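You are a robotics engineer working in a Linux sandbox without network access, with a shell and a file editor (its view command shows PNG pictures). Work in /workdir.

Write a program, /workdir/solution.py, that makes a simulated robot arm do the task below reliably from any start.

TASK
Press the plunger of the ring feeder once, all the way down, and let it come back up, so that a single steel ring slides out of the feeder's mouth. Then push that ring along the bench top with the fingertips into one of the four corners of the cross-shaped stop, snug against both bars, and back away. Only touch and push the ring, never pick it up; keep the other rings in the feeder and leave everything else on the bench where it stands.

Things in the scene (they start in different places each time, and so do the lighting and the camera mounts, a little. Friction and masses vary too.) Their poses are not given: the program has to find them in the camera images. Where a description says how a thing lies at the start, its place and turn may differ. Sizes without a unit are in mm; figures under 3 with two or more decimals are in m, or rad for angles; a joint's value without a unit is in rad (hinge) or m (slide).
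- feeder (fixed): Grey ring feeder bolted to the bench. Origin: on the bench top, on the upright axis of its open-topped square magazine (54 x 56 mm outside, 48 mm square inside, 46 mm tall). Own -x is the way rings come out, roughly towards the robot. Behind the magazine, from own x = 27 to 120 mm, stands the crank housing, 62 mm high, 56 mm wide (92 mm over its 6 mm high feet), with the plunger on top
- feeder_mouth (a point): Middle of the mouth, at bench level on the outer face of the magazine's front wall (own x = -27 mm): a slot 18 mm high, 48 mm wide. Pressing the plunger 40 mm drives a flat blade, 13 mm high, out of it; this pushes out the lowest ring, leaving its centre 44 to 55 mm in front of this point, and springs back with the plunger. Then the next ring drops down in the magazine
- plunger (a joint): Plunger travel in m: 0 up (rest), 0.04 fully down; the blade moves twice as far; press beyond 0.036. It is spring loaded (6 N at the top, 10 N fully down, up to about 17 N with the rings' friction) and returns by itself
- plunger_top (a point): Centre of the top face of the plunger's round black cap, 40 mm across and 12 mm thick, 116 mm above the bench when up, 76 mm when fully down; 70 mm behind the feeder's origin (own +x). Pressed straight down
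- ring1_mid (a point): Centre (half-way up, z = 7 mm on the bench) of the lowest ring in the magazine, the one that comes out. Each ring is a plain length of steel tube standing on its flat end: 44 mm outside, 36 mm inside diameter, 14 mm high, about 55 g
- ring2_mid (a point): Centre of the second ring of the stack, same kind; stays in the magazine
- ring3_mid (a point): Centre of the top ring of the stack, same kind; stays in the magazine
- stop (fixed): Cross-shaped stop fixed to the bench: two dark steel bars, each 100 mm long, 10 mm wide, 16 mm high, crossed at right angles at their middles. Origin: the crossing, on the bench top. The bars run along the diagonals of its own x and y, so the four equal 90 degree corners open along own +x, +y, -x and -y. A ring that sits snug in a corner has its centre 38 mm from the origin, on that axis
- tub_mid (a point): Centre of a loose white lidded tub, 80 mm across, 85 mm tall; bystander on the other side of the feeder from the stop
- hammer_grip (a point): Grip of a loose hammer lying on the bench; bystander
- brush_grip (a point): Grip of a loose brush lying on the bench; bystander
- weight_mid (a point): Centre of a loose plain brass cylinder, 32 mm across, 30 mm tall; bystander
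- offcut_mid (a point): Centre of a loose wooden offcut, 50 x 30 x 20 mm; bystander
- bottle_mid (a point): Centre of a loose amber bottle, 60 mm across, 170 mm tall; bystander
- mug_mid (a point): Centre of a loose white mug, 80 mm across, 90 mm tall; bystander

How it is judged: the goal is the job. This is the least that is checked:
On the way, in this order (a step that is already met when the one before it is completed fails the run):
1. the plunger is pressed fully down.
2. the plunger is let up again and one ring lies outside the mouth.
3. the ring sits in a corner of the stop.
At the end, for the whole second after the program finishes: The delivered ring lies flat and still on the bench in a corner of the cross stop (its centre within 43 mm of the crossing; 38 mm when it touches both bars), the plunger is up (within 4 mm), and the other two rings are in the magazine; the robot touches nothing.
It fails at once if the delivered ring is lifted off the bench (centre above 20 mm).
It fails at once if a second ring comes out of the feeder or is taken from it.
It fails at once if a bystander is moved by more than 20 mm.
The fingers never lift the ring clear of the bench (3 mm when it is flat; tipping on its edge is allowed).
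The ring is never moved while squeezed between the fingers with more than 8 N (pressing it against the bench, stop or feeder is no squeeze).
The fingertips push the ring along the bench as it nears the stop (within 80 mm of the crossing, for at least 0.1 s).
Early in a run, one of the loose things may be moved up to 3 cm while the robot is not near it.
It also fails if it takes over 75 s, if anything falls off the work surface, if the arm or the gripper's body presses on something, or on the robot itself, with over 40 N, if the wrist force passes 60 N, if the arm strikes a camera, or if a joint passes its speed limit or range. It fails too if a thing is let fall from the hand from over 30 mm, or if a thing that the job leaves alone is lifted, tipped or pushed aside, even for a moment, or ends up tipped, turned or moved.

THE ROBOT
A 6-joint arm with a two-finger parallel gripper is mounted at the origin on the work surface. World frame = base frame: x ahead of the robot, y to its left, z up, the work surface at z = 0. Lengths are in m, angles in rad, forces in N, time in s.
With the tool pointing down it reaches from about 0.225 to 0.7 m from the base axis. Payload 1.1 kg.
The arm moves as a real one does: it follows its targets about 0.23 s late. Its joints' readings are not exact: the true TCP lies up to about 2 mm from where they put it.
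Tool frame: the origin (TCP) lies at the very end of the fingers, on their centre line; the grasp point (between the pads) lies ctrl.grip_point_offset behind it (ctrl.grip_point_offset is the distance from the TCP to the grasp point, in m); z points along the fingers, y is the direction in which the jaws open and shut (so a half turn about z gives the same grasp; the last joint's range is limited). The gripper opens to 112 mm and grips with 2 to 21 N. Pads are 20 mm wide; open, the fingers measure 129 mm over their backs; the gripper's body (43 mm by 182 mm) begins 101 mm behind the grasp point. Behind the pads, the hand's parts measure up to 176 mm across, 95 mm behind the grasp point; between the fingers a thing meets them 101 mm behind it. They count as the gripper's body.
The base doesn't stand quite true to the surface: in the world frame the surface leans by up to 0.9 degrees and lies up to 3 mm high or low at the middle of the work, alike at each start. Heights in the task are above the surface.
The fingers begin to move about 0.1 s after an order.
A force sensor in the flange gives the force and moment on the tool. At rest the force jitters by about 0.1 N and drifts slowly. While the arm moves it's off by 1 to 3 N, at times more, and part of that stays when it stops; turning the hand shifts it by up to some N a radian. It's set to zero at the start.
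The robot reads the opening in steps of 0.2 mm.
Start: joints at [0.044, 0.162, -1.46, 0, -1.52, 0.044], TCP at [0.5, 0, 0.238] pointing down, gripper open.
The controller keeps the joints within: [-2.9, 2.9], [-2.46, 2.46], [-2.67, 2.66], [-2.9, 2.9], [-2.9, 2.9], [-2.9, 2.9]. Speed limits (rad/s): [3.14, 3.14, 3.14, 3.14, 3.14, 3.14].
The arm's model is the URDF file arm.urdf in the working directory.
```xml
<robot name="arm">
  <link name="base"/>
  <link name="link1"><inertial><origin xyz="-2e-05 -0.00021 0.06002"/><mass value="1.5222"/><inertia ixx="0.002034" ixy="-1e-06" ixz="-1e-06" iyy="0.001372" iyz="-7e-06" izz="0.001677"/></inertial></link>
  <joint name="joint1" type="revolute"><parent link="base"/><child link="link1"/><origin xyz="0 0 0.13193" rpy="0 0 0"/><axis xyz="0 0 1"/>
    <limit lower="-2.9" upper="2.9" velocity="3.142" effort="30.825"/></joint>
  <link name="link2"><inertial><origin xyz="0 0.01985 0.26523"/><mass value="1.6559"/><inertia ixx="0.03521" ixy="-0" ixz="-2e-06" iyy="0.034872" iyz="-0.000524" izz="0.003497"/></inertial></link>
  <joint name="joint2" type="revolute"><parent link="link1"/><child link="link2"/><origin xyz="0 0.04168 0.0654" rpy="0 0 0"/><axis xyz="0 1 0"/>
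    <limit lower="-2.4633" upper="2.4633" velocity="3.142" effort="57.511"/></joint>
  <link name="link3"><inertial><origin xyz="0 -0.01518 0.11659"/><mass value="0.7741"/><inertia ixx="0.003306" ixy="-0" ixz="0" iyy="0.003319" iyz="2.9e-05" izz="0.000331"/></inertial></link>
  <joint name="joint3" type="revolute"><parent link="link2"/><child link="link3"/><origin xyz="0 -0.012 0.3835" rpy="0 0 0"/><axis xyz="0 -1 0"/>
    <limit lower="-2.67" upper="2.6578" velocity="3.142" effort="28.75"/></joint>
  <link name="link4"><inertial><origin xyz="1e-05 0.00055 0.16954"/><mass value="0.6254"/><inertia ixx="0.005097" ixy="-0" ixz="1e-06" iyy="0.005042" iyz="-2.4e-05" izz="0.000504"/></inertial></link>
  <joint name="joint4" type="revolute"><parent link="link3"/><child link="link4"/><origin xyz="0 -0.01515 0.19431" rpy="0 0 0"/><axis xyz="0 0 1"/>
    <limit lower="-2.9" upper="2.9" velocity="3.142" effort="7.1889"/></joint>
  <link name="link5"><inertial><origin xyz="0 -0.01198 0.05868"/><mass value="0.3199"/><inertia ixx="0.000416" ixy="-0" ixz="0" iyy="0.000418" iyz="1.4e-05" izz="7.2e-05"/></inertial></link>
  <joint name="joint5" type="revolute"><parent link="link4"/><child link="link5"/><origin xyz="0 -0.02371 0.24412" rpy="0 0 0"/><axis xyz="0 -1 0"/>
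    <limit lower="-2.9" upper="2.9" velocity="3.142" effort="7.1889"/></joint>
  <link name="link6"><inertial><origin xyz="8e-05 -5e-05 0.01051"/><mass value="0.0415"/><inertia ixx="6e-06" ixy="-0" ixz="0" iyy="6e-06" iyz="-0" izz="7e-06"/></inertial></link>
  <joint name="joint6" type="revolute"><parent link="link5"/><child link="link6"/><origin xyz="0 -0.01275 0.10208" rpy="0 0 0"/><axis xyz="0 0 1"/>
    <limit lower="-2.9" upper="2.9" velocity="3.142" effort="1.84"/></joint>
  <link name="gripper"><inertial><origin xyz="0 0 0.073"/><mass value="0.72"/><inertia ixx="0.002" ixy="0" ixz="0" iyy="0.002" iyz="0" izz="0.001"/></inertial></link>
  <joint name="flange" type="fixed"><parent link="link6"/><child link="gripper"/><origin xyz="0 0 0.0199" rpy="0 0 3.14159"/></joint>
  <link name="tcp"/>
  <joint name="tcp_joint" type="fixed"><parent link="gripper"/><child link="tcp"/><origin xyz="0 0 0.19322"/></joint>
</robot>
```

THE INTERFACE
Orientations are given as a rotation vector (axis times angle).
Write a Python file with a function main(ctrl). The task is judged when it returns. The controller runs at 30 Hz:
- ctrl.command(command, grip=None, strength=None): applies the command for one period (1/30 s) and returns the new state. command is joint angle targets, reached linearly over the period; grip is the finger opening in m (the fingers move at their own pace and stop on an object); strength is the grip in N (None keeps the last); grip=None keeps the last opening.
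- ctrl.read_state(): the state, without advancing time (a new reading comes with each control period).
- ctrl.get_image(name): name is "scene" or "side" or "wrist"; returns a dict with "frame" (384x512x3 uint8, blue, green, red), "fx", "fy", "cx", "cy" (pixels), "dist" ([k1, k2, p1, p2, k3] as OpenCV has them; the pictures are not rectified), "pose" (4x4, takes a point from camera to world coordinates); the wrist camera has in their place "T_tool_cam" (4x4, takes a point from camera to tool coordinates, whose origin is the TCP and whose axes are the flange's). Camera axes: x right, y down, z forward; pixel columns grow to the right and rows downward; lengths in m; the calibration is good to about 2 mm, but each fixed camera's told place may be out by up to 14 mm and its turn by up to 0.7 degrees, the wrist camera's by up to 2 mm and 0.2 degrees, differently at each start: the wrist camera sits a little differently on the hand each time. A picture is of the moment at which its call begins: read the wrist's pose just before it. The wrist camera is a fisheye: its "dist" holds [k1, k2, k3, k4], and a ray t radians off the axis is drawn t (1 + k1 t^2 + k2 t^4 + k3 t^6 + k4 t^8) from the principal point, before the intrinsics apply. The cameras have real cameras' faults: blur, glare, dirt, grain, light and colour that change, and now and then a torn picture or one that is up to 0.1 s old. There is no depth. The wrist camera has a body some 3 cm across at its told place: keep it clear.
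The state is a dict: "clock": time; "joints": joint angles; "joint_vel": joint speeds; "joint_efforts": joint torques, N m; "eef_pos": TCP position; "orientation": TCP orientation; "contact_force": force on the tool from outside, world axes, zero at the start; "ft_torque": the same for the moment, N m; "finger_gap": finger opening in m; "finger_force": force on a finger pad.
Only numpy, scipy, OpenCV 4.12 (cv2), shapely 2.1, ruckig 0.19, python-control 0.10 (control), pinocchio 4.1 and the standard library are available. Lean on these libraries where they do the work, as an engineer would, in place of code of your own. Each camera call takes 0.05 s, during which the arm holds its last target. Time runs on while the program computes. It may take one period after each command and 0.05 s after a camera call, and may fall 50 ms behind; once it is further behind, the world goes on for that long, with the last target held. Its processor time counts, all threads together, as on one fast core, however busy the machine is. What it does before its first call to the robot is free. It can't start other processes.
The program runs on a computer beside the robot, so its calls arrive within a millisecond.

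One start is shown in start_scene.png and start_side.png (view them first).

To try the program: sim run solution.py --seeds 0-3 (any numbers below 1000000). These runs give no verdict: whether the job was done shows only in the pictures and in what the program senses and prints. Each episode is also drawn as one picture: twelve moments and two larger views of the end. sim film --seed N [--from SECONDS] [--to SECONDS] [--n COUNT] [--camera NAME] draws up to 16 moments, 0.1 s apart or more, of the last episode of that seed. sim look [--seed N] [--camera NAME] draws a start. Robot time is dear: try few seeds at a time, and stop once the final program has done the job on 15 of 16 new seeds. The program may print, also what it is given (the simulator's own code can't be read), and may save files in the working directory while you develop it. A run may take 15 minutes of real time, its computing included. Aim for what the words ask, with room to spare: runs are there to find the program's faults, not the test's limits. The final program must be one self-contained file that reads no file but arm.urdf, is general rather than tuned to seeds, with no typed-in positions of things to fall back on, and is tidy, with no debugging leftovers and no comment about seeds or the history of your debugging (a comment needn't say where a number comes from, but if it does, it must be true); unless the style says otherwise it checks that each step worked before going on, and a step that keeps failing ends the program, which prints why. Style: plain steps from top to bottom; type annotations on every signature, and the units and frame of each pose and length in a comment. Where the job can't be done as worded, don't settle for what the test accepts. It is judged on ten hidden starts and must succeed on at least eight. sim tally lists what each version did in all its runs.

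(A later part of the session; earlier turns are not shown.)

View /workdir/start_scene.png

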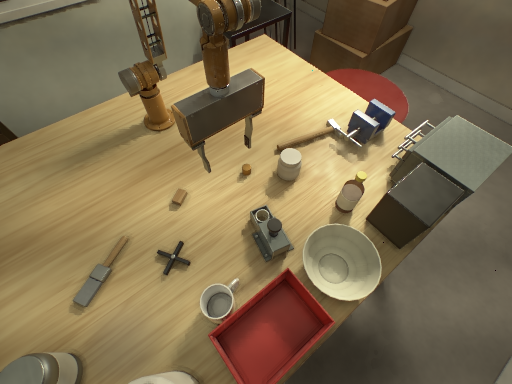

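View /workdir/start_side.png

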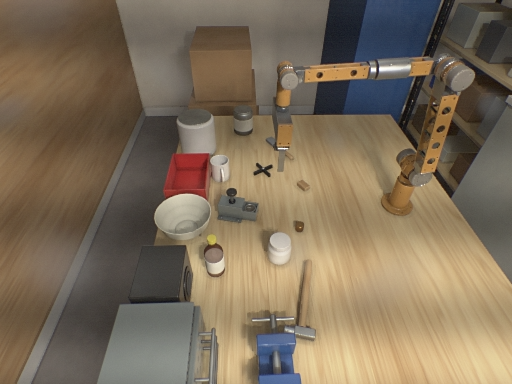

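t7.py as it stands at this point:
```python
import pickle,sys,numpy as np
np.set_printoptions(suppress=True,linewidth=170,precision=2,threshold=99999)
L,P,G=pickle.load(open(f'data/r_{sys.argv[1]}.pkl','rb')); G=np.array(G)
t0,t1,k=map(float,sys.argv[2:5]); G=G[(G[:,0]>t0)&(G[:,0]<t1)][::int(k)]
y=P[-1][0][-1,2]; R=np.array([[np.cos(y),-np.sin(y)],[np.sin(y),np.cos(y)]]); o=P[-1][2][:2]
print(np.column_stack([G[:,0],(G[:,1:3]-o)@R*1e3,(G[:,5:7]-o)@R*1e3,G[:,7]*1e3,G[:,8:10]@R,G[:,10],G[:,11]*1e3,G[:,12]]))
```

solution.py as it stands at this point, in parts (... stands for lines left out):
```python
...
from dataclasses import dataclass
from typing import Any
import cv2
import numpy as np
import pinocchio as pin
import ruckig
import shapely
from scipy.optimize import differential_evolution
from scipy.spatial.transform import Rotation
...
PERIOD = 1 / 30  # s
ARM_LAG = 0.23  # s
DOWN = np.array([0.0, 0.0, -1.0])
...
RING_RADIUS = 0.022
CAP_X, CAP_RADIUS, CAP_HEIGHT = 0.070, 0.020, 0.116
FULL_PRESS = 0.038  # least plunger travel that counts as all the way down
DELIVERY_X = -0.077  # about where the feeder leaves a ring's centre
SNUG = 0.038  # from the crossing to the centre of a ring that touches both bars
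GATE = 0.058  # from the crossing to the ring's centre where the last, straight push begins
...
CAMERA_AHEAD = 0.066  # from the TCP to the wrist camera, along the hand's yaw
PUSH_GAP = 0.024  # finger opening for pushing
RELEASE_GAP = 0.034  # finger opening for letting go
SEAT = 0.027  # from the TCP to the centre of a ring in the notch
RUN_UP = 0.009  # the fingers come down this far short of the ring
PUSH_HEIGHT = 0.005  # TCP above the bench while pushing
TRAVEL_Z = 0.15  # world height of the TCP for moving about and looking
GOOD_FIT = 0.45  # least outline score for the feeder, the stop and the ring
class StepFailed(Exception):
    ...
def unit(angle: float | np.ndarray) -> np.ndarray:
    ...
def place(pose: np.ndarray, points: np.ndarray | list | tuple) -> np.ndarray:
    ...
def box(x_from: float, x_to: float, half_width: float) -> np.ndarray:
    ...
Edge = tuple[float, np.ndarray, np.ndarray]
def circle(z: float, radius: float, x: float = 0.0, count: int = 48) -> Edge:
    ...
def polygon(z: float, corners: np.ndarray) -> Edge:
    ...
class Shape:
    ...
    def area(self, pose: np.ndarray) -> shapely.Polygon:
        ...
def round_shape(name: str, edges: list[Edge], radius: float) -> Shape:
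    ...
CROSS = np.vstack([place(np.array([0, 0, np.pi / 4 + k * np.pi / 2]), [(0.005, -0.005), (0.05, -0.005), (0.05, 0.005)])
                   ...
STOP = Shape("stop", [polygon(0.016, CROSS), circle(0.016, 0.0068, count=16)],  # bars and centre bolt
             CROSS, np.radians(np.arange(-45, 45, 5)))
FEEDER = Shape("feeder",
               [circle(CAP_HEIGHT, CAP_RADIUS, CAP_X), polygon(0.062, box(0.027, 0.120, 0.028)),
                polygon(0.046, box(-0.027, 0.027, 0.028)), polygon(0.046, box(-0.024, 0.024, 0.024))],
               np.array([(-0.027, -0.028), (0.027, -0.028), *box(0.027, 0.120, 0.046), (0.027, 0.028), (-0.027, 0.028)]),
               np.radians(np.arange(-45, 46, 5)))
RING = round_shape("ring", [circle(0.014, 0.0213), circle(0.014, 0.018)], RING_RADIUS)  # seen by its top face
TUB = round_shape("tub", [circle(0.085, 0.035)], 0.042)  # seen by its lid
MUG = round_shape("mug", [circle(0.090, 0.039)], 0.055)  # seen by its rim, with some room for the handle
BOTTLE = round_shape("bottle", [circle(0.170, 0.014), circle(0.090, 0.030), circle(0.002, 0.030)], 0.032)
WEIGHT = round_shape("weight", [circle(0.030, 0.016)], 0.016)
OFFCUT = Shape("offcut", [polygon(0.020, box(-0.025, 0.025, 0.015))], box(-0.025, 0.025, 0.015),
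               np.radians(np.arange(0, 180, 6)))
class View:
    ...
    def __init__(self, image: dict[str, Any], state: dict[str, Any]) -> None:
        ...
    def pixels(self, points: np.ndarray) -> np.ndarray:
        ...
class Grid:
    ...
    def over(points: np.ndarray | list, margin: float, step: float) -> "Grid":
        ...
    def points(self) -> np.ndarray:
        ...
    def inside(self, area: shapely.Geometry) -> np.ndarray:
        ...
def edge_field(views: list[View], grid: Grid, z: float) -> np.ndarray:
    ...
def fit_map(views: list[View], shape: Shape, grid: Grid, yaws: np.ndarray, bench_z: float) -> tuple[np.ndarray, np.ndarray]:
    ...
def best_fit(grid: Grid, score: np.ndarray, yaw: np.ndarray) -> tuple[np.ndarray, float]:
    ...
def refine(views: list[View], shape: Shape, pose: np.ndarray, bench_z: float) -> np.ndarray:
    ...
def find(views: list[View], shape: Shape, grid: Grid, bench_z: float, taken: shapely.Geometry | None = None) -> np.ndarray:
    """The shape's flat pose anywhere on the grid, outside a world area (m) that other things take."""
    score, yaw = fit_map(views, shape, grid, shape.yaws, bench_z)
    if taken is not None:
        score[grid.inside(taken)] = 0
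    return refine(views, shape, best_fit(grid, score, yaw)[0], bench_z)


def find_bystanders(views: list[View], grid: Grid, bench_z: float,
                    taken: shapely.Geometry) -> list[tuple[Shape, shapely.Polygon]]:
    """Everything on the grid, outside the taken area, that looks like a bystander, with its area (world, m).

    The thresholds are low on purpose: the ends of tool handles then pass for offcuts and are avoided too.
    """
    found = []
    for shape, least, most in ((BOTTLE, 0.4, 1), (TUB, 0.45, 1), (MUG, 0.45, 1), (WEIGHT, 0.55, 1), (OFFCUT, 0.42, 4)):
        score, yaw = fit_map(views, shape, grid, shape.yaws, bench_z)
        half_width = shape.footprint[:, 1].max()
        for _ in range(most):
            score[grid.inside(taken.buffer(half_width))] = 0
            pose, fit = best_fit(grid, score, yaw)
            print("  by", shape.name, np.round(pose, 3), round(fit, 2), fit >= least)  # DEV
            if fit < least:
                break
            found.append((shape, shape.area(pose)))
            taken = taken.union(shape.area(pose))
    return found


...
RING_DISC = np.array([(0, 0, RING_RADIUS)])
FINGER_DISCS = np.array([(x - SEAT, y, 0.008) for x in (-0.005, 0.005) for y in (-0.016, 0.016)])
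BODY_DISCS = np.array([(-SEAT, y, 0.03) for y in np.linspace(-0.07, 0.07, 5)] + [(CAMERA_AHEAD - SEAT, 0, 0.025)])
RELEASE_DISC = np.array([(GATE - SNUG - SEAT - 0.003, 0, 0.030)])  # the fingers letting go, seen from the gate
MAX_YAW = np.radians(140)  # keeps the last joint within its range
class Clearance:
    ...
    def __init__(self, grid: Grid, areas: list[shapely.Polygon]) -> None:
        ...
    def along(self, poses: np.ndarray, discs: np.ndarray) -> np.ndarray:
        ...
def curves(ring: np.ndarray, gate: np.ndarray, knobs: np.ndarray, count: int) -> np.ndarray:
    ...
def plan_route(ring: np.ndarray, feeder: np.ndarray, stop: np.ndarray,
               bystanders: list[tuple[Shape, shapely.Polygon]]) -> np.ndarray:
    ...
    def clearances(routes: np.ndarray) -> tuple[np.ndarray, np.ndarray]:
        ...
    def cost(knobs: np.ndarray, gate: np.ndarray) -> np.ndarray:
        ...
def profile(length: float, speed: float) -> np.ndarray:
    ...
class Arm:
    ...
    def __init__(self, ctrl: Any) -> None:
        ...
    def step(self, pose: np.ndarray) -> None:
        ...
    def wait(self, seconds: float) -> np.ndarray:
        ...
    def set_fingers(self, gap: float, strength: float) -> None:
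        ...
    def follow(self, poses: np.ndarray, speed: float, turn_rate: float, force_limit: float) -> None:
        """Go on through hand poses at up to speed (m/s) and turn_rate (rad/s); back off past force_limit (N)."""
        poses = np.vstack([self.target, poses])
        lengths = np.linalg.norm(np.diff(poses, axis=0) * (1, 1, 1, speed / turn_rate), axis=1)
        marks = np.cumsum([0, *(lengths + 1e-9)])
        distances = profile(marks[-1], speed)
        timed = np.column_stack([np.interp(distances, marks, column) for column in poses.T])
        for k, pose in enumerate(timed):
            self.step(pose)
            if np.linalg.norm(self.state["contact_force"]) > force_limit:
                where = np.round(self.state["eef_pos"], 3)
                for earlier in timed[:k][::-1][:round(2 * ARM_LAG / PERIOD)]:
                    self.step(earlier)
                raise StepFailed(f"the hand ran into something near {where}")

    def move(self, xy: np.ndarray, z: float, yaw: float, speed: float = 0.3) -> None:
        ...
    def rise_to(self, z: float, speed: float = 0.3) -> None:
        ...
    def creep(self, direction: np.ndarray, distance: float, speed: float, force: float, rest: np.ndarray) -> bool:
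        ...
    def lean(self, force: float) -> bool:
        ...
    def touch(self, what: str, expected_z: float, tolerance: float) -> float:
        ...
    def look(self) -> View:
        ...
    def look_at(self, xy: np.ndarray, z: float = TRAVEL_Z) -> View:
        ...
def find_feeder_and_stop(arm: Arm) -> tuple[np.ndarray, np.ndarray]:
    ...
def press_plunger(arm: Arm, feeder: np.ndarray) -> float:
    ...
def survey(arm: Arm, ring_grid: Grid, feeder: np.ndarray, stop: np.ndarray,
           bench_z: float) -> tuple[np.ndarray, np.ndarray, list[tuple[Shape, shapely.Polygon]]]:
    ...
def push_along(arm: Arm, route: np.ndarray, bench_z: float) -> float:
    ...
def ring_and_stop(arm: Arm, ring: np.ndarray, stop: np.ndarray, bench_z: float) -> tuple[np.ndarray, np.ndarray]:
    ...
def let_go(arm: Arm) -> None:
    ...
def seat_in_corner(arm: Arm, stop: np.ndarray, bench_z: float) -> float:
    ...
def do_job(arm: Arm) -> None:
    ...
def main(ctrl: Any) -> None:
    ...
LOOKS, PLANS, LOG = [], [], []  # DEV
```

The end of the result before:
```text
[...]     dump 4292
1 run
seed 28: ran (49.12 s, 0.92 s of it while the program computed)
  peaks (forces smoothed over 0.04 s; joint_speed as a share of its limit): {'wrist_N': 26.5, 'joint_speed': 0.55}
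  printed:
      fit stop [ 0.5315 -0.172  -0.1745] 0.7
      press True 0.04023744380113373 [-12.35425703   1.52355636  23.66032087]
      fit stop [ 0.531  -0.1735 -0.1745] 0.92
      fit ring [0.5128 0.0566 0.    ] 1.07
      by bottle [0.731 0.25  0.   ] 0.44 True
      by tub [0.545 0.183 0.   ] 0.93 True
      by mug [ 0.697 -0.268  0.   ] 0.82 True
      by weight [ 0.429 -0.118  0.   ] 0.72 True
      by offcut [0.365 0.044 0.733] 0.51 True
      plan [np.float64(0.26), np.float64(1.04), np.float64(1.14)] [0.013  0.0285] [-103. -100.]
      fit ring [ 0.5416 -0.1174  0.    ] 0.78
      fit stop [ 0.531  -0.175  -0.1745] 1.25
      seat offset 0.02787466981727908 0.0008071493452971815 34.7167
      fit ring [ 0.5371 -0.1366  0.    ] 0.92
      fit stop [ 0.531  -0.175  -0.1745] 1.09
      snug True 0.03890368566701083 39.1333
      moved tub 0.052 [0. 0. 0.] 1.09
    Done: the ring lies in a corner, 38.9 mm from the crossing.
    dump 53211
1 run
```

```bash
cd /workdir; grep -A32 'seed 29' out.txt | grep touch; python t7.py 69038 27.5 32.5 2; python t7.py 69038 48.5 54 2
```

```text
      touch plunger [0.6347 0.0181 0.1132] 6.3
      touch released plunger [0.635  0.0181 0.1132] 12.7
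      touch bench [ 0.4364  0.0872 -0.002 ] 23.8
      touch bench [ 0.5051 -0.0501 -0.0032] 28.7
      touch bench [ 0.4364  0.0871 -0.002 ] 43.3
      touch bench [ 0.5006 -0.0341 -0.0031] 48.2
      touch plunger [0.6329 0.0999 0.1139] 6.5
      touch released plunger [0.633  0.1    0.1139] 12.8
      touch bench [ 0.5426 -0.1383 -0.004 ] 25.1
      touch bench [ 0.4939  0.1148 -0.0018] 30.2
[[  27.51 -194.22 -107.78 -194.08 -108.     13.3    -4.27   10.04    0.02   23.94    0.  ]
 [  27.57 -194.22 -107.78 -194.17 -107.92   12.62   -3.97    9.8     0.37   23.94    0.  ]
 [  27.64 -194.22 -107.78 -194.21 -107.92   11.81   -4.04   10.03    0.49   23.94    0.  ]
 [  27.71 -194.22 -107.78 -194.27 -107.85   10.89   -3.36   10.43    0.59   23.94    0.  ]
 [  27.77 -194.22 -107.78 -194.27 -107.82    9.92   -3.88   10.17    1.08   23.94    0.  ]
 [  27.84 -194.22 -107.78 -194.27 -107.8     8.94   -4.13    9.75    0.7    23.94    0.  ]
 [  27.91 -194.22 -107.78 -194.28 -107.82    7.96   -3.5     9.78    0.68   23.94    0.  ]
 [  27.98 -194.22 -107.78 -194.27 -107.78    6.97   -3.89   10.      0.35   23.94    0.  ]
 [  28.04 -194.22 -107.78 -194.27 -107.79    5.97   -3.72    9.44    0.59   23.94    0.  ]
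 [  28.11 -194.22 -107.78 -194.26 -107.81    5.     -3.58   10.33    0.25   23.94    0.  ]
 [  28.18 -194.22 -107.78 -194.27 -107.81    3.98   -3.43   10.07    0.97   23.94    0.  ]
 [  28.24 -194.22 -107.78 -194.29 -107.81    2.99   -3.98    9.6     0.86   23.94    0.  ]
 [  28.31 -194.22 -107.78 -194.27 -107.8     1.99   -3.88   10.04    0.71   23.94    0.  ]
 [  28.38 -194.22 -107.78 -194.27 -107.81    1.     -3.71   10.11    0.59   23.94    0.  ]
 [  28.44 -194.22 -107.78 -194.28 -107.79   -0.02   -3.18   10.45    0.6    23.94    0.  ]
 [  28.51 -194.22 -107.78 -194.28 -107.8    -1.02   -3.15   10.02    1.11   23.94    0.  ]
 [  28.57 -194.22 -107.78 -194.25 -107.78   -2.02   -3.21   10.21    0.87   23.94    0.  ]
 [  28.64 -194.22 -107.78 -194.27 -107.78   -3.03   -2.79   10.28    0.43   23.94    0.  ]
 [  28.71 -194.22 -107.78 -194.27 -107.88   -3.27   -2.95   11.05    4.32   23.94    1.87]
 [  28.77 -194.22 -107.78 -194.26 -107.9    -3.26   -3.64   12.33    6.96   23.94    3.38]
 [  28.84 -194.22 -107.78 -194.27 -107.89   -3.28   -3.55   12.36    6.83   23.94    3.27]
 [  28.91 -194.22 -107.78 -194.28 -107.87   -3.29   -3.13   12.53    6.79   23.94    3.3 ]
 [  28.98 -194.22 -107.78 -194.27 -107.88   -3.28   -3.24   11.31    6.13   23.94    2.77]
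 [  29.04 -194.22 -107.78 -194.26 -107.9    -3.22   -3.18   10.25    3.07   23.94    1.37]
 [  29.11 -194.22 -107.78 -194.28 -107.89   -3.17   -3.25   10.35    0.62   23.94    0.15]
 [  29.18 -194.22 -107.78 -194.42 -107.28   -2.81   -3.4     9.93    0.15   23.94    0.  ]
 [  29.24 -194.22 -107.78 -194.69 -106.24   -2.14   -4.48    9.67    0.46   23.94    0.  ]
 [  29.31 -194.22 -107.78 -194.83 -105.61   -1.5    -4.44    9.33   -0.13   23.94    0.  ]
 [  29.38 -194.22 -107.78 -194.86 -105.51   -0.93   -4.18    9.47   -0.31   23.94    0.  ]
 [  29.44 -193.99 -107.62 -194.81 -105.83   -0.31   -4.35    9.19   -0.67   23.94    0.  ]
 [  29.51 -192.97 -106.84 -194.64 -106.37    0.35   -4.15    9.63   -0.39   23.94    0.  ]
 [  29.57 -191.1  -105.43 -194.52 -106.81    0.83   -4.51    9.89   -0.12   23.94    0.  ]
 [  29.64 -188.39 -103.37 -194.11 -106.98    1.31   -4.14    9.99   -0.51   23.94    0.  ]
 [  29.71 -185.18 -101.03 -193.15 -107.09    2.13   -3.69   10.21   -0.54   23.94    0.  ]
 [  29.77 -181.94  -98.72 -191.66 -107.16    3.07   -4.35   10.68   -0.03   23.94    0.  ]
 [  29.84 -178.71  -96.41 -189.75 -106.65    3.31   -4.35    9.87    0.51   23.94    0.  ]
 [  29.91 -175.49  -94.08 -186.99 -103.8     3.04   -4.08   10.82    0.78   23.94    0.  ]
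 [  29.98 -172.29  -91.74 -183.4  -101.14    2.83   -3.7    10.26    0.72   23.94    0.08]
 [  30.04 -172.29  -91.74 -179.89  -98.58    2.73   -4.48   10.7    -0.64   23.94    0.14]
 [  30.11 -175.49  -94.08 -176.5   -95.94    2.57   -3.83    9.65    0.42   23.94    0.14]
 [  30.18 -178.71  -96.41 -173.07  -93.81    2.41   -3.45   10.27    0.39   23.94    0.14]
 [  30.24 -181.94  -98.72 -173.71  -93.43    2.25   -4.38    9.7     0.62   23.94    0.  ]
 [  30.31 -185.18 -101.03 -174.9   -93.6     2.31   -3.54    9.41    0.5    23.94    0.  ]
 [  30.38 -188.39 -103.37 -177.63  -94.06    2.2    -3.63    9.94    0.37   23.94    0.  ]
 [  30.44 -191.1  -105.43 -180.74  -95.58    2.     -4.66   11.07   -0.16   23.94    0.  ]
 [  30.51 -192.15 -106.22 -183.83  -98.45    2.09   -4.94   10.     -0.15   23.94    0.  ]
 [  30.57 -192.15 -106.22 -186.76 -101.28    2.12   -5.1    10.98    0.2    23.94    0.  ]
 [  30.64 -192.15 -106.22 -189.19 -103.89    2.16   -4.76   11.02    0.06   23.94    0.  ]
 [  30.71 -192.15 -106.22 -191.27 -105.99    2.76   -4.02    9.61   -0.85   23.94    0.  ]
 [  30.77 -192.15 -106.22 -193.24 -106.23    3.96   -4.45    9.28    0.12   23.94    0.  ]
 [  30.84 -192.15 -106.22 -193.72 -105.44    6.38   -4.57    9.9    -0.28   23.94    0.  ]
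 [  30.91 -192.15 -106.22 -193.42 -104.65   11.91   -4.25   10.82   -0.98   23.94    0.  ]
 [  30.98 -192.15 -106.22 -192.67 -104.45   19.59   -4.52   10.62   -1.15   23.94    0.  ]
 [  31.04 -192.15 -106.22 -191.5  -104.82   28.55   -4.53   10.34   -1.33   23.94    0.  ]
 [  31.11 -192.15 -106.22 -191.38 -105.78   38.19   -4.36   10.17   -0.53   23.94    0.  ]
 [  31.18 -192.15 -106.22 -191.65 -106.6    47.96   -4.08    9.26   -1.74   23.94    0.  ]
 [  31.24 -192.15 -106.22 -191.5  -106.89   57.76   -3.85    9.17   -1.03   23.94    0.  ]
 [  31.31 -192.15 -106.22 -191.09 -106.76   67.6    -5.11   10.     -1.38   23.94    0.  ]
 [  31.38 -192.15 -106.22 -190.95 -106.62   77.52   -3.78    8.01   -1.29   23.94    0.  ]
 [  31.44 -192.15 -106.22 -191.33 -106.57   87.5    -3.45   10.     -0.95   23.94    0.  ]
 [  31.51 -192.15 -106.22 -191.23 -106.35   97.44   -4.37   10.37    0.25   23.94    0.  ]
 [  31.57 -192.15 -106.22 -190.89 -106.08  107.39   -4.05   10.3    -1.03   23.94    0.  ]
 [  31.64 -192.15 -106.22 -191.26 -106.13  117.27   -5.29   10.02   -0.78   23.94    0.  ]
 [  31.71 -192.15 -106.22 -191.13 -106.06  126.46   -4.3     9.74   -0.33   23.94    0.  ]
 [  31.77 -192.15 -106.22 -191.08 -106.17  134.31   -4.04   10.02    0.69   23.94    0.  ]
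 [  31.84 -192.15 -106.22 -191.07 -106.22  140.26   -3.64    8.77    0.58   23.94    0.  ]
 [  31.91 -192.13 -106.18 -191.13 -106.16  144.18   -4.42    9.25   -0.32   23.94    0.  ]
 [  31.98 -192.   -105.93 -191.37 -106.06  146.51   -3.31    9.43   -0.1    23.94    0.  ]
 [  32.04 -191.65 -105.26 -191.57 -105.91  147.8    -3.78    9.78   -0.25   23.94    0.  ]
 [  32.11 -191.05 -104.11 -191.69 -105.69  148.57   -3.33    8.94    0.09   23.94    0.  ]
 [  32.17 -190.2  -102.48 -191.75 -105.38  149.11   -4.     10.34   -0.61   23.94    0.  ]
 [  32.24 -189.12 -100.4  -191.74 -105.32  149.99   -3.83    9.12    0.65   23.94    0.  ]
 [  32.31 -187.9   -98.05 -191.29 -105.31  151.22   -3.66    9.25   -0.5    23.94    0.  ]
 [  32.38 -186.64  -95.63 -190.41 -104.96  151.93   -1.87    9.77   -0.22   23.94    0.  ]
 [  32.44 -185.38  -93.22 -189.33 -103.79  152.13   -2.05    8.92    0.11   23.94    0.  ]]
[[  48.52 -180.35  -98.54 -180.42  -98.66   -3.04   -4.24    9.92    0.94   23.94    0.18]
 [  48.59 -180.35  -98.54 -180.61  -98.05   -2.69   -4.58    9.39    0.68   23.94    0.  ]
 [  48.66 -180.35  -98.54 -180.91  -97.     -2.06   -4.08    9.66    0.51   23.94    0.  ]
 [  48.73 -180.35  -98.54 -181.08  -96.42   -1.4    -4.63    9.81   -0.01   23.94    0.  ]
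 [  48.79 -180.35  -98.54 -181.11  -96.34   -0.84   -4.55   10.62   -0.26   23.94    0.  ]
 [  48.86 -180.13  -98.36 -181.02  -96.65   -0.22   -4.7    10.5    -0.3    23.94    0.  ]
 [  48.92 -179.15  -97.55 -180.87  -97.14    0.41   -4.28   10.78   -0.01   23.94    0.  ]
 [  48.99 -177.34  -96.05 -180.74  -97.62    0.94   -4.56    9.95   -0.04   23.94    0.  ]
 [  49.06 -174.72  -93.87 -180.37  -97.78    1.4    -4.5     9.88    0.33   23.94    0.  ]
 [  49.12 -171.63  -91.35 -179.48  -97.85    2.19   -4.2     9.14   -0.08   23.94    0.  ]
 [  49.19 -168.52  -88.84 -178.    -97.93    3.18   -4.31    9.67    0.04   23.94    0.  ]
 [  49.26 -165.42  -86.32 -176.21  -97.11    3.41   -4.27    8.78   -0.36   23.94    0.  ]
 [  49.33 -162.32  -83.8  -173.24  -94.11    3.16   -4.3     9.75    0.4    23.94    0.  ]
 [  49.39 -159.23  -81.27 -169.77  -91.28    2.92   -4.56    9.42    0.79   23.94    0.06]
 [  49.46 -156.14  -78.74 -166.39  -88.38    2.78   -4.21    9.23    0.06   23.94    0.13]
 [  49.52 -153.05  -76.21 -163.09  -85.54    2.7    -4.46    9.12    1.13   23.94    0.14]
 [  49.59 -149.97  -73.67 -159.89  -82.7     2.57   -3.93    9.76    1.08   23.94    0.14]
 [  49.66 -146.9   -71.12 -156.77  -79.96    2.46   -3.37   10.61    0.24   23.94    0.14]
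 [  49.73 -143.83  -68.57 -153.65  -77.24    2.41   -3.61    9.91    0.1    23.94    0.14]
 [  49.79 -140.76  -66.02 -150.59  -74.62    2.36   -3.8     9.69   -0.09   23.94    0.15]
 [  49.86 -137.71  -63.46 -147.53  -71.99    2.35   -4.63   10.57   -0.09   23.94    0.15]
 [  49.92 -134.65  -60.89 -144.52  -69.42    2.37   -4.61    9.78    0.32   23.94    0.15]
 [  49.99 -131.61  -58.32 -141.49  -66.84    2.36   -4.98    9.87   -0.15   23.94    0.15]
 [  50.06 -128.57  -55.74 -138.45  -64.25    2.37   -4.96    9.9     0.3    23.94    0.15]
 [  50.12 -125.54  -53.16 -135.45  -61.69    2.39   -4.92    9.98   -0.11   23.94    0.15]
 [  50.19 -122.52  -50.58 -132.44  -59.14    2.44   -5.19    9.76    0.56   23.94    0.15]
 [  50.26 -119.51  -47.98 -129.44  -56.54    2.44   -4.92    8.97    0.65   23.94    0.15]
 [  50.33 -116.51  -45.38 -126.42  -53.96    2.47   -4.89   10.33   -0.47   23.94    0.15]
 [  50.39 -116.51  -45.38 -123.46  -51.4     2.51   -5.28   10.67    0.15   23.94    0.15]
 [  50.46 -119.51  -47.98 -120.5   -48.91    2.52   -5.8    10.07    0.99   23.94    0.14]
 [  50.52 -122.52  -50.58 -117.54  -46.92    2.52   -4.57   11.18    1.53   23.94    0.16]
 [  50.59 -125.54  -53.16 -117.94  -46.94    2.41   -5.23   10.12    0.15   23.94    0.  ]
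 [  50.66 -128.57  -55.74 -119.06  -47.41    2.45   -4.01   10.88   -0.54   23.94    0.  ]
 [  50.73 -131.61  -58.32 -121.8   -48.45    2.45   -4.49   10.62    0.18   23.94    0.  ]
 [  50.79 -134.65  -60.89 -125.08  -49.61    2.45   -4.62   11.09   -0.24   23.94    0.  ]
 [  50.86 -136.18  -62.17 -128.01  -52.48    2.43   -5.     11.71    0.08   23.94    0.  ]
 [  50.92 -136.18  -62.17 -130.79  -55.75    2.51   -2.8     9.99    0.2    23.94    0.  ]
 [  50.99 -136.18  -62.17 -133.12  -58.96    2.61   -6.19   11.08   -0.37   23.94    0.  ]
 [  51.06 -136.18  -62.17 -135.12  -61.61    3.25   -4.96   10.01   -1.03   23.94    0.  ]
 [  51.12 -136.18  -62.17 -137.26  -62.3     4.46   -5.18    9.74   -0.44   23.94    0.  ]
 [  51.19 -136.18  -62.17 -137.55  -61.37    7.08   -4.92    9.76   -0.32   23.94    0.  ]
 [  51.26 -136.18  -62.17 -137.46  -60.78   12.67   -3.86   10.05   -0.07   23.94    0.  ]
 [  51.33 -136.18  -62.17 -136.86  -60.71   20.32   -5.38    9.23    0.21   23.94    0.  ]
 [  51.39 -136.18  -62.17 -135.82  -61.15   29.25   -4.12    9.15   -0.74   23.94    0.  ]
 [  51.46 -136.18  -62.17 -135.01  -61.81   38.76   -3.56   10.43    0.83   23.94    0.  ]
 [  51.52 -136.18  -62.17 -135.34  -62.72   48.42   -3.99   10.02    0.17   23.94    0.  ]
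 [  51.59 -136.18  -62.17 -135.29  -63.05   58.17   -5.85   10.44   -1.05   23.94    0.  ]
 [  51.66 -136.18  -62.17 -135.01  -62.95   68.02   -4.4    10.35    0.12   23.94    0.  ]
 [  51.73 -136.18  -62.17 -134.51  -62.62   77.92   -3.86    9.9    -0.33   23.94    0.  ]
 [  51.79 -136.18  -62.17 -135.    -62.67   87.89   -4.46   10.98   -1.47   23.94    0.  ]
 [  51.86 -136.18  -62.17 -135.1   -62.53   97.84   -4.21   10.67   -1.35   23.94    0.  ]
 [  51.92 -136.18  -62.17 -134.86  -62.24  107.8    -4.17    9.5    -0.33   23.94    0.  ]
 [  51.99 -136.18  -62.17 -135.02  -62.19  117.6    -4.56   10.2     0.14   23.94    0.  ]
 [  52.06 -136.18  -62.17 -135.    -62.2   126.74   -5.89   10.63    1.14   23.94    0.  ]
 [  52.12 -136.18  -62.17 -134.85  -62.2   134.51   -5.37    9.13   -0.92   23.94    0.  ]
 [  52.19 -136.18  -62.17 -134.94  -62.22  140.4    -3.83   10.11   -0.95   23.94    0.  ]]
```

```bash
cd /workdir; python - <<'E'
s=open('solution.py').read()
def rep(a,b):
    global s
    assert a in s,a
    s=s.replace(a,b)
rep('''        for k, pose in enumerate(timed):
            self.step(pose)
            if np.linalg.norm(self.state["contact_force"]) > force_limit:
''','''        rest = np.array(self.state["contact_force"])
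        for k, pose in enumerate(timed):
            self.step(pose)
            allowed = force_limit + FORCE_SHIFT * abs(pose[3] - poses[0, 3])
            if np.linalg.norm(self.state["contact_force"] - rest) > allowed:
''')
rep('''        """Go on through hand poses at up to speed (m/s) and turn_rate (rad/s); back off past force_limit (N)."""''',
'''        """Go on through hand poses at up to speed (m/s) and turn_rate (rad/s).

        Backs off and gives up if the force on the tool changes by more than force_limit (N).
        """''')
rep('''DOWN =''','''FORCE_SHIFT = 8.0  # N/rad, allowance for the shift of the force reading as the hand turns
DOWN =''')
open('dev_solution.py','w').write(s)
open('solution.py','w').write(''.join(l for l in s.splitlines(True) if not l.rstrip().endswith('# DEV')))
E
sim run dev_solution.py --seeds 29 | grep -v -e 'False$' -e 'fit feeder'; grep -n DEV solution.py; awk 'length>120' solution.py; sed -n '/^def find_feeder_and_stop/,$p' solution.py
```

```text
seed 29: ran (47.41 s, 0.78 s of it while the program computed)
  peaks (forces smoothed over 0.04 s; joint_speed as a share of its limit): {'wrist_N': 25.58, 'joint_speed': 0.54}
  printed:
      fit stop [ 0.4615  0.169  -0.2967] 0.93
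      touch plunger [0.6347 0.0181 0.1132] 6.3
      press True 0.040212457064485396 [-11.37961564   0.55783562  23.29138431]
      touch released plunger [0.635  0.0181 0.1132] 12.7
      fit stop [ 0.4625  0.168  -0.3142] 0.94
      fit ring [ 0.4932 -0.016   0.    ] 0.88
      by tub [ 0.524 -0.2    0.   ] 0.85 True
      by weight [0.344 0.102 0.   ] 0.82 True
      by offcut [ 0.394 -0.152  0.105] 0.65 True
      plan [np.float64(0.94), np.float64(0.69), np.float64(0.21)] [0.013  0.0233] [109.  72.]
      touch bench [ 0.4364  0.0872 -0.002 ] 23.8
      touch bench [ 0.5051 -0.0501 -0.0032] 28.7
      fit ring [0.4426 0.1143 0.    ] 0.62
      fit stop [ 0.4625  0.1675 -0.3142] 1.13
      seat offset 0.027053355223144646 0.0012573462888194479 33.3417
      fit ring [0.4503 0.1304 0.    ] 0.86
      fit stop [ 0.463   0.1675 -0.3142] 1.16
      snug True 0.03926532295564277 37.9917
    Done: the ring lies in a corner, 39.3 mm from the crossing.
    dump 69038
seed 29 drawn, picture: /workdir/pics/film_19_29.png
1 run
               np.array([(-0.027, -0.028), (0.027, -0.028), *box(0.027, 0.120, 0.046), (0.027, 0.028), (-0.027, 0.028)]),
def fit_map(views: list[View], shape: Shape, grid: Grid, yaws: np.ndarray, bench_z: float) -> tuple[np.ndarray, np.ndarray]:
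def find(views: list[View], shape: Shape, grid: Grid, bench_z: float, taken: shapely.Geometry | None = None) -> np.ndarray:
        return (self.distance[i.astype(int).clip(0, rows - 1), j.astype(int).clip(0, columns - 1)] - discs[:, 2]).min(axis=-1)
    controls = np.stack(np.broadcast_arrays(ring, leave, (leave + arrive) / 2 + np.transpose(shift), arrive, gate[:2]), axis=1)
        return fixed.along(routes, low_discs), np.minimum(loose.along(routes, low_discs), tall.along(routes, BODY_DISCS))
            result = differential_evolution(cost, bounds, args=(gate,), strategy="rand1bin", popsize=12, maxiter=80, tol=0.002,
        """Lower the fingertips lightly onto a surface within tolerance (m) of expected_z; returns its world height (m)."""
    """Push the ring in from the gate until force and sight say it is snug; returns its distance (m) from the crossing."""
def find_feeder_and_stop(arm: Arm) -> tuple[np.ndarray, np.ndarray]:
    """Flat poses of the feeder and the stop, searched for all over the reach in front of the robot."""
    reach = Grid.over([(0.30, -0.38), (0.70, 0.38)], 0.0, 0.002)
    arm.set_fingers(0.0, 15.0)
    arm.wait(0.6)
    views = [arm.look()]
    feeder = find(views, FEEDER, reach, 0.0)
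    views.append(arm.look_at(place(feeder, (0.03, 0)), 0.18))
    feeder = refine(views[1:], FEEDER, feeder, 0.0)
    stop = find(views, STOP, reach, 0.0, FEEDER.area(feeder).buffer(0.035))
    return feeder, stop


def press_plunger(arm: Arm, feeder: np.ndarray) -> float:
    """Press the plunger to its end stop and let it up; returns the bench's world height (m) at the feeder."""
    arm.move(place(feeder, (CAP_X, 0)), TRAVEL_Z, feeder[2])
    rest = arm.wait(0.3)
    top = arm.touch("plunger", CAP_HEIGHT, 0.009)
    arm.creep(DOWN, 0.034, 0.03, 24.0, rest)
    bottomed = arm.creep(DOWN, 0.030, 0.012, 22.0, rest)
    arm.wait(0.2)
    travel = top - arm.state["eef_pos"][2]
    arm.rise_to(top + 0.004, 0.05)
    if not bottomed or travel < FULL_PRESS:
        raise StepFailed(f"the plunger did not reach its end stop (travel {1000 * travel:.1f} mm)")
    arm.touch("released plunger", top, 0.002)
    arm.rise_to(TRAVEL_Z)
    return top - CAP_HEIGHT


def survey(arm: Arm, ring_grid: Grid, feeder: np.ndarray, stop: np.ndarray,
           bench_z: float) -> tuple[np.ndarray, np.ndarray, list[tuple[Shape, shapely.Polygon]]]:
    """Look over the way; returns the ring's x, y (m) on ring_grid, the stop's flat pose and the bystanders."""
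    outlet = place(feeder, (DELIVERY_X, 0))
    apart = np.array([0.045, 0.0])  # m
    views = [arm.look_at(xy) for xy in (outlet + apart, outlet - apart, stop[:2] - apart, stop[:2] + apart)]
    stop = refine(views[2:], STOP, stop, bench_z)
    fixed = FEEDER.area(feeder).union(STOP.area(stop))
    ring = find(views, RING, ring_grid, bench_z, fixed.buffer(RING_RADIUS / 2))
    taken = FEEDER.area(feeder).buffer(0.012).union(STOP.area(stop).convex_hull).union(RING.area(ring))
    bystanders = find_bystanders(views, Grid.over([ring[:2], stop[:2]], 0.2, 0.002), bench_z, taken)
    return ring[:2], stop, bystanders


def push_along(arm: Arm, route: np.ndarray, bench_z: float) -> float:
    """Push the ring along a route of flat poses; returns the bench's world height (m) at its end."""
    tips, yaws = route[:, :2] - SEAT * unit(route[:, 2]), route[:, 2]

    # The bench leans, so feel its height at both ends.
    arm.set_fingers(PUSH_GAP, 6.0)
    arm.move(tips[-1], TRAVEL_Z, yaws[-1])
    last_z = arm.touch("bench", bench_z, 0.010)
    arm.rise_to(TRAVEL_Z)
    arm.move(tips[0], TRAVEL_Z, yaws[0])
    first_z = arm.touch("bench", bench_z, 0.010)
    arm.rise_to(first_z + PUSH_HEIGHT)
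    arm.wait(0.3)
    if abs(arm.state["finger_gap"] - PUSH_GAP) > 0.002:
        raise StepFailed("the fingers did not part to form the notch")

    span = tips[-1] - tips[0]
    share = np.clip((tips - tips[0]) @ span / (span @ span), 0, 1)
    heights = first_z + share * (last_z - first_z) + PUSH_HEIGHT
    arm.follow(np.column_stack([tips, heights, yaws]), 0.06, 0.7, 12.0)
    return last_z


def ring_and_stop(arm: Arm, ring: np.ndarray, stop: np.ndarray, bench_z: float) -> tuple[np.ndarray, np.ndarray]:
    """The ring's x, y (m) and the stop's flat pose, measured in one picture from rough values."""
    views = [arm.look()]
    return refine(views, RING, np.append(ring, 0), bench_z)[:2], refine(views, STOP, stop, bench_z)


def let_go(arm: Arm) -> None:
    """Part the fingers further and draw them back, so that they cannot drag the ring."""
    arm.set_fingers(RELEASE_GAP, 6.0)
    arm.move(arm.target[:2] - RUN_UP * unit(arm.target[3]), arm.target[2], arm.target[3], 0.03)


def seat_in_corner(arm: Arm, stop: np.ndarray, bench_z: float) -> float:
    """Push the ring in from the gate until force and sight say it is snug; returns its distance (m) from the crossing."""
    ahead = unit(arm.target[3])
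    in_notch = arm.target[:2] + SEAT * ahead
    ring, stop = ring_and_stop(arm, in_notch, stop, bench_z)
    if np.linalg.norm(ring - in_notch) > 0.006:
        raise StepFailed("the ring has slipped from the fingertips")
    reach = ring - arm.state["eef_pos"][:2]  # from the TCP to the ring as the camera sees it, m
    corner = min(unit(stop[2] + np.pi / 2 * np.arange(4)), key=lambda axis: axis @ ahead)
    snug = stop[:2] + SNUG * corner

    for _ in range(2):
        arm.set_fingers(PUSH_GAP, 6.0)
        arm.move(snug - reach - 0.004 * ahead, arm.target[2], arm.target[3], 0.03)
        felt = arm.lean(5.0)
        let_go(arm)
        ring, stop = ring_and_stop(arm, snug, stop, bench_z)
        distance = float(np.linalg.norm(ring - stop[:2]))
        if felt and distance < SNUG + 0.0015:
            return distance
    if distance > SNUG + 0.003:
        raise StepFailed(f"the ring stays {1000 * distance:.1f} mm from the crossing")
    return distance


def do_job(arm: Arm) -> None:
    """All the steps in order; the push gets a second try, the press does not."""
    feeder, stop = find_feeder_and_stop(arm)
    bench_z = press_plunger(arm, feeder)

    ring_grid = Grid.over([place(feeder, (DELIVERY_X, 0))], 0.03, 0.001)
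    for tries_left in (1, 0):
        try:
            ring, stop, bystanders = survey(arm, ring_grid, feeder, stop, bench_z)
            route = plan_route(ring, feeder, stop, bystanders)
            ring_grid = Grid.over(route[:, :2], 0.05, 0.002)
            stop_z = push_along(arm, route, bench_z)
            distance = seat_in_corner(arm, stop, stop_z)
            break
        except StepFailed as failure:
            arm.rise_to(TRAVEL_Z, 0.15)
            if not tries_left:
                raise
            print(f"Trying the push again: {failure}")

    arm.rise_to(TRAVEL_Z, 0.15)
    arm.wait(0.3)
    print(f"Done: the ring lies in a corner, {1000 * distance:.1f} mm from the crossing.")


def main(ctrl: Any) -> None:
    """Do the job, or say why not."""
    try:
        do_job(Arm(ctrl))
    except StepFailed as failure:
        print(f"Stopped: {failure}")
```

```bash
cd /workdir; python - <<'E'
import pickle,cv2,numpy as np
ims=[]
for k in (69038,21294,77365,6395,53211,45765):
    L=pickle.load(open(f'data/r_{k}.pkl','rb'))[0]
    a=L[7][0]['frame'][105:225,190:310].astype(float); a=(a/a.max())**.55*255
    ims.append(cv2.resize(a.astype(np.uint8),None,fx=5,fy=5,interpolation=cv2.INTER_CUBIC))
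cv2.imwrite('m1.png',np.vstack([np.hstack(ims[:3]),np.hstack(ims[3:])]))
E
```

View /workdir/m1.png

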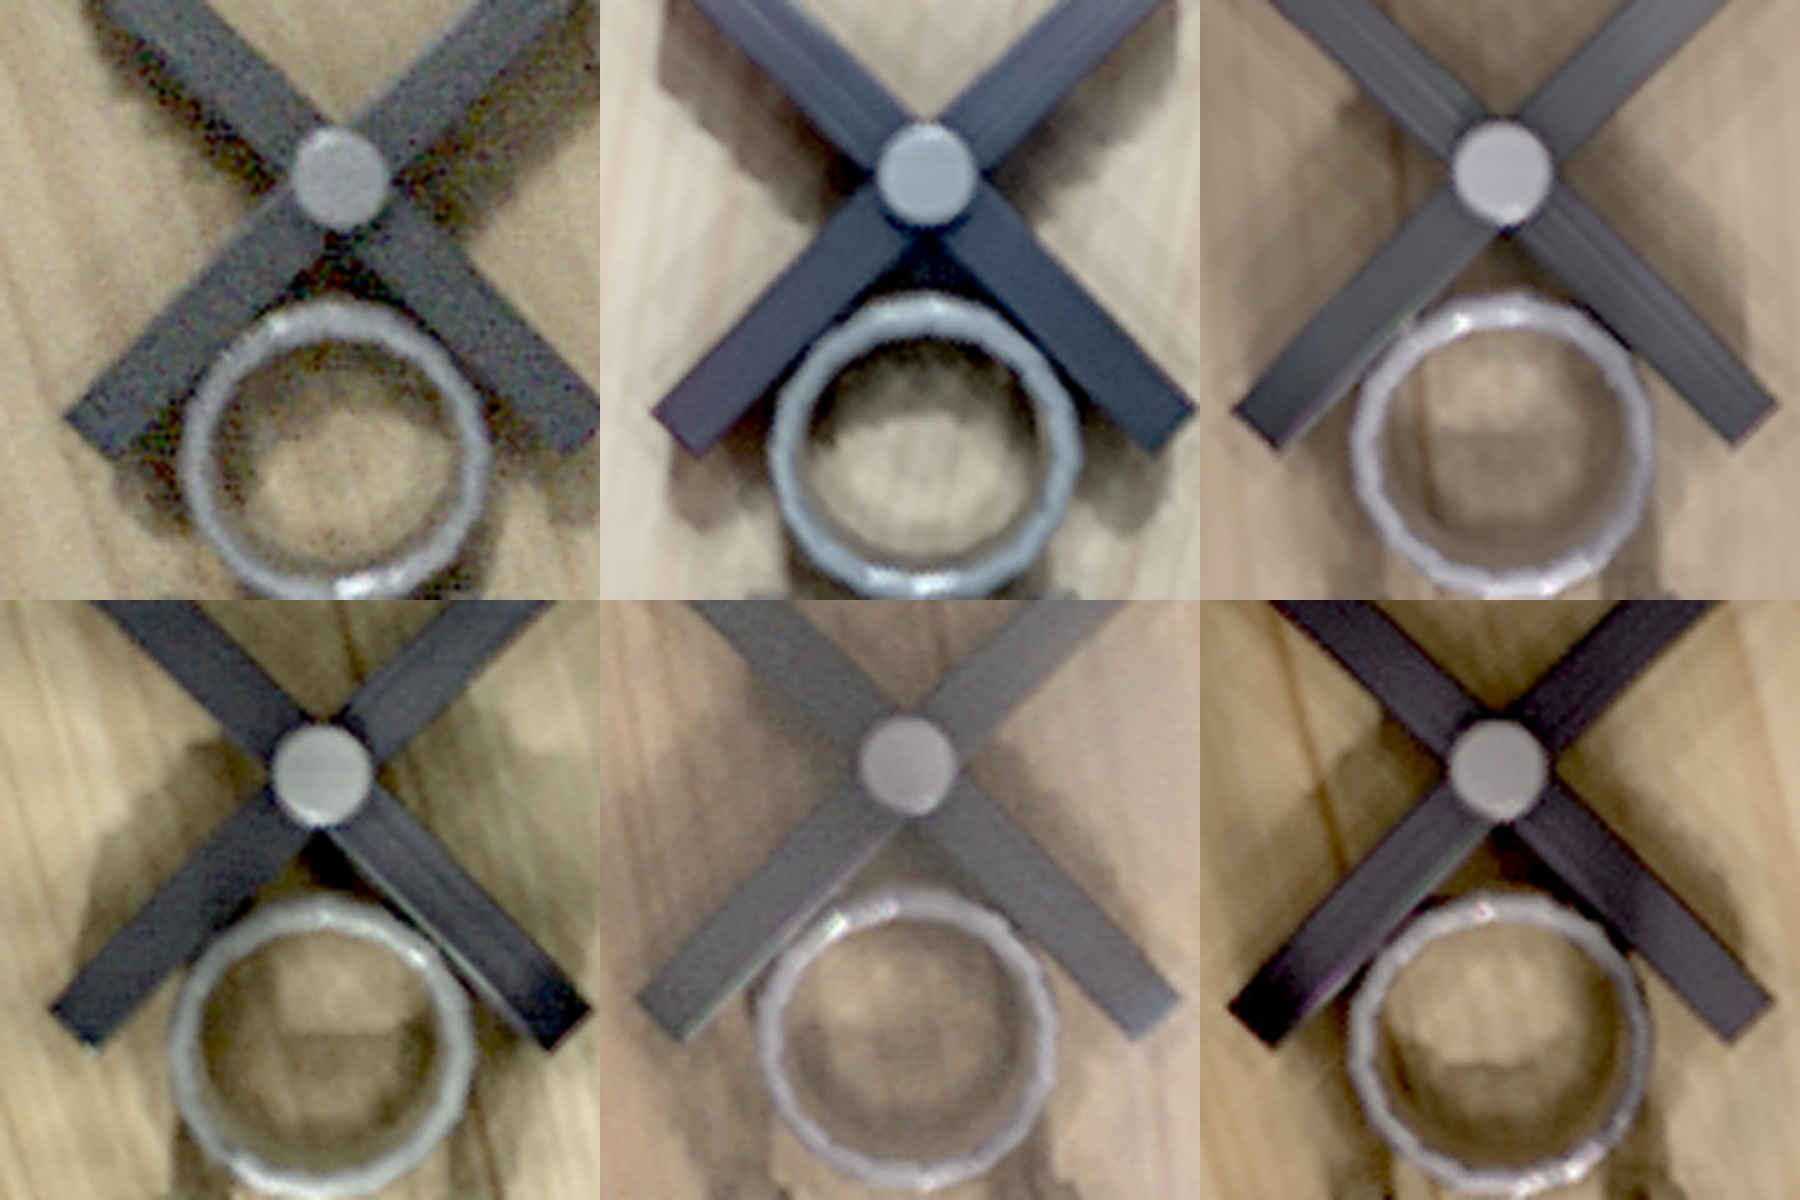

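```bash
cd /workdir; python - <<'E'
s=open('solution.py').read()
def rep(a,b):
    global s
    assert a in s,a
    s=s.replace(a,b)
rep('''(0.027, -0.028), *box(0.027, 0.120, 0.046), (0.027, 0.028)''','''(0.027, -0.028), *box(0.027, 0.120, 0.046),
                         (0.027, 0.028)''')
rep('''yaws: np.ndarray, bench_z: float) -> tuple[np.ndarray, np.ndarray]:''','''yaws: np.ndarray,
            bench_z: float) -> tuple[np.ndarray, np.ndarray]:''')
rep('''bench_z: float, taken: shapely.Geometry | None''','''bench_z: float,
         taken: shapely.Geometry | None''')
rep('''        return (self.distance[i.astype(int).clip(0, rows - 1), j.astype(int).clip(0, columns - 1)] - discs[:, 2]).min(axis=-1)''',
'''        distance = self.distance[i.astype(int).clip(0, rows - 1), j.astype(int).clip(0, columns - 1)]
        return (distance - discs[:, 2]).min(axis=-1)''')
rep('''    controls = np.stack(np.broadcast_arrays(ring, leave, (leave + arrive) / 2 + np.transpose(shift), arrive, gate[:2]), axis=1)''',
'''    middle = (leave + arrive) / 2 + np.transpose(shift)
    controls = np.stack(np.broadcast_arrays(ring, leave, middle, arrive, gate[:2]), axis=1)''')
rep('''        return fixed.along(routes, low_discs), np.minimum(loose.along(routes, low_discs), tall.along(routes, BODY_DISCS))''',
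'''        return (fixed.along(routes, low_discs),
                np.minimum(loose.along(routes, low_discs), tall.along(routes, BODY_DISCS)))''')
rep('''popsize=12, maxiter=80, tol=0.002,
                                            vectorized''','''popsize=12, maxiter=80,
                                            tol=0.002, vectorized''')
rep('''"""Lower the fingertips lightly onto a surface within tolerance (m) of expected_z; returns its world height (m)."""''',
'''"""Touch a surface lightly that lies within tolerance (m) of world height expected_z; returns its height (m)."""''')
rep('''"""Push the ring in from the gate until force and sight say it is snug; returns its distance (m) from the crossing."""''',
'''"""Push the ring from the gate into the corner and look; returns its distance (m) from the crossing."""''')
rep("def find_bystanders(views: list[View], grid: Grid, bench_z: float,","def find_bystanders(views: list[View], grid: Grid, bench_z: float,")
rep("The thresholds are low on purpose: the ends of tool handles then pass for offcuts and are avoided too.",
    "The hammer and the brush have no shape here, but with the low threshold their handles often pass for offcuts.")
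rep("    for shape, least, most in (","    # Each kind with its least score and the most that are taken.\n    for shape, least, most in (")
rep('''((BOTTLE, 0.4, 1), (TUB, 0.45, 1), (MUG, 0.45, 1), (WEIGHT, 0.55, 1), (OFFCUT, 0.42, 4)):''','''((BOTTLE, 0.4, 1), (TUB, 0.45, 1), (MUG, 0.45, 1), (WEIGHT, 0.55, 1), (OFFCUT, 0.42, 4)):''')
open('solution.py','w').write(s)
E
awk 'length>120' solution.py; sim run solution.py --seeds 1000-1007
```

```text
seed 1000: ran (42.04 s, 0.91 s of it while the program computed)
  peaks (forces smoothed over 0.04 s; joint_speed as a share of its limit): {'wrist_N': 26.57, 'joint_speed': 0.54}
  printed:
    Done: the ring lies in a corner, 39.0 mm from the crossing.
seed 1001: ran (43.19 s, 0.89 s of it while the program computed)
  peaks (forces smoothed over 0.04 s; joint_speed as a share of its limit): {'wrist_N': 25.29, 'joint_speed': 0.54}
  printed:
    Done: the ring lies in a corner, 39.1 mm from the crossing.
seed 1002: ran (44.09 s, 1.27 s of it while the program computed)
  peaks (forces smoothed over 0.04 s; joint_speed as a share of its limit): {'wrist_N': 25.44, 'joint_speed': 0.54}
  printed:
    Trying the push again: the ring has slipped from the fingertips
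    Stopped: there is no clear way from the ring to a corner of the stop
seed 1003: ran (40.92 s, 0.92 s of it while the program computed)
  peaks (forces smoothed over 0.04 s; joint_speed as a share of its limit): {'wrist_N': 25.35, 'joint_speed': 0.55}
  printed:
    Done: the ring lies in a corner, 38.6 mm from the crossing.
seed 1004: ran (40.2 s, 0.93 s of it while the program computed)
  peaks (forces smoothed over 0.04 s; joint_speed as a share of its limit): {'wrist_N': 26.37, 'joint_speed': 0.54}
  printed:
    Done: the ring lies in a corner, 37.5 mm from the crossing.
seed 1005: ran (42.03 s, 1.13 s of it while the program computed)
  peaks (forces smoothed over 0.04 s; joint_speed as a share of its limit): {'wrist_N': 25.84, 'joint_speed': 0.5}
  printed:
    Done: the ring lies in a corner, 38.5 mm from the crossing.
seed 1006: ran (42.58 s, 1.39 s of it while the program computed)
  peaks (forces smoothed over 0.04 s; joint_speed as a share of its limit): {'wrist_N': 26.12, 'joint_speed': 0.53}
  printed:
    Trying the push again: the ring has slipped from the fingertips
    Stopped: there is no clear way from the ring to a corner of the stop
seed 1007: ran (43.36 s, 1.12 s of it while the program computed)
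  peaks (forces smoothed over 0.04 s; joint_speed as a share of its limit): {'wrist_N': 25.88, 'joint_speed': 0.54}
  printed:
    Done: the ring lies in a corner, 38.5 mm from the crossing.
seed 1000 drawn, picture: /workdir/pics/film_27_1000.png
seed 1001 drawn, picture: /workdir/pics/film_27_1001.png
seed 1002 drawn, picture: /workdir/pics/film_27_1002.png
seed 1003 drawn, picture: /workdir/pics/film_27_1003.png
seed 1004 drawn, picture: /workdir/pics/film_27_1004.png
seed 1005 drawn, picture: /workdir/pics/film_27_1005.png
seed 1006 drawn, picture: /workdir/pics/film_27_1006.png
seed 1007 drawn, picture: /workdir/pics/film_27_1007.png
8 run
```

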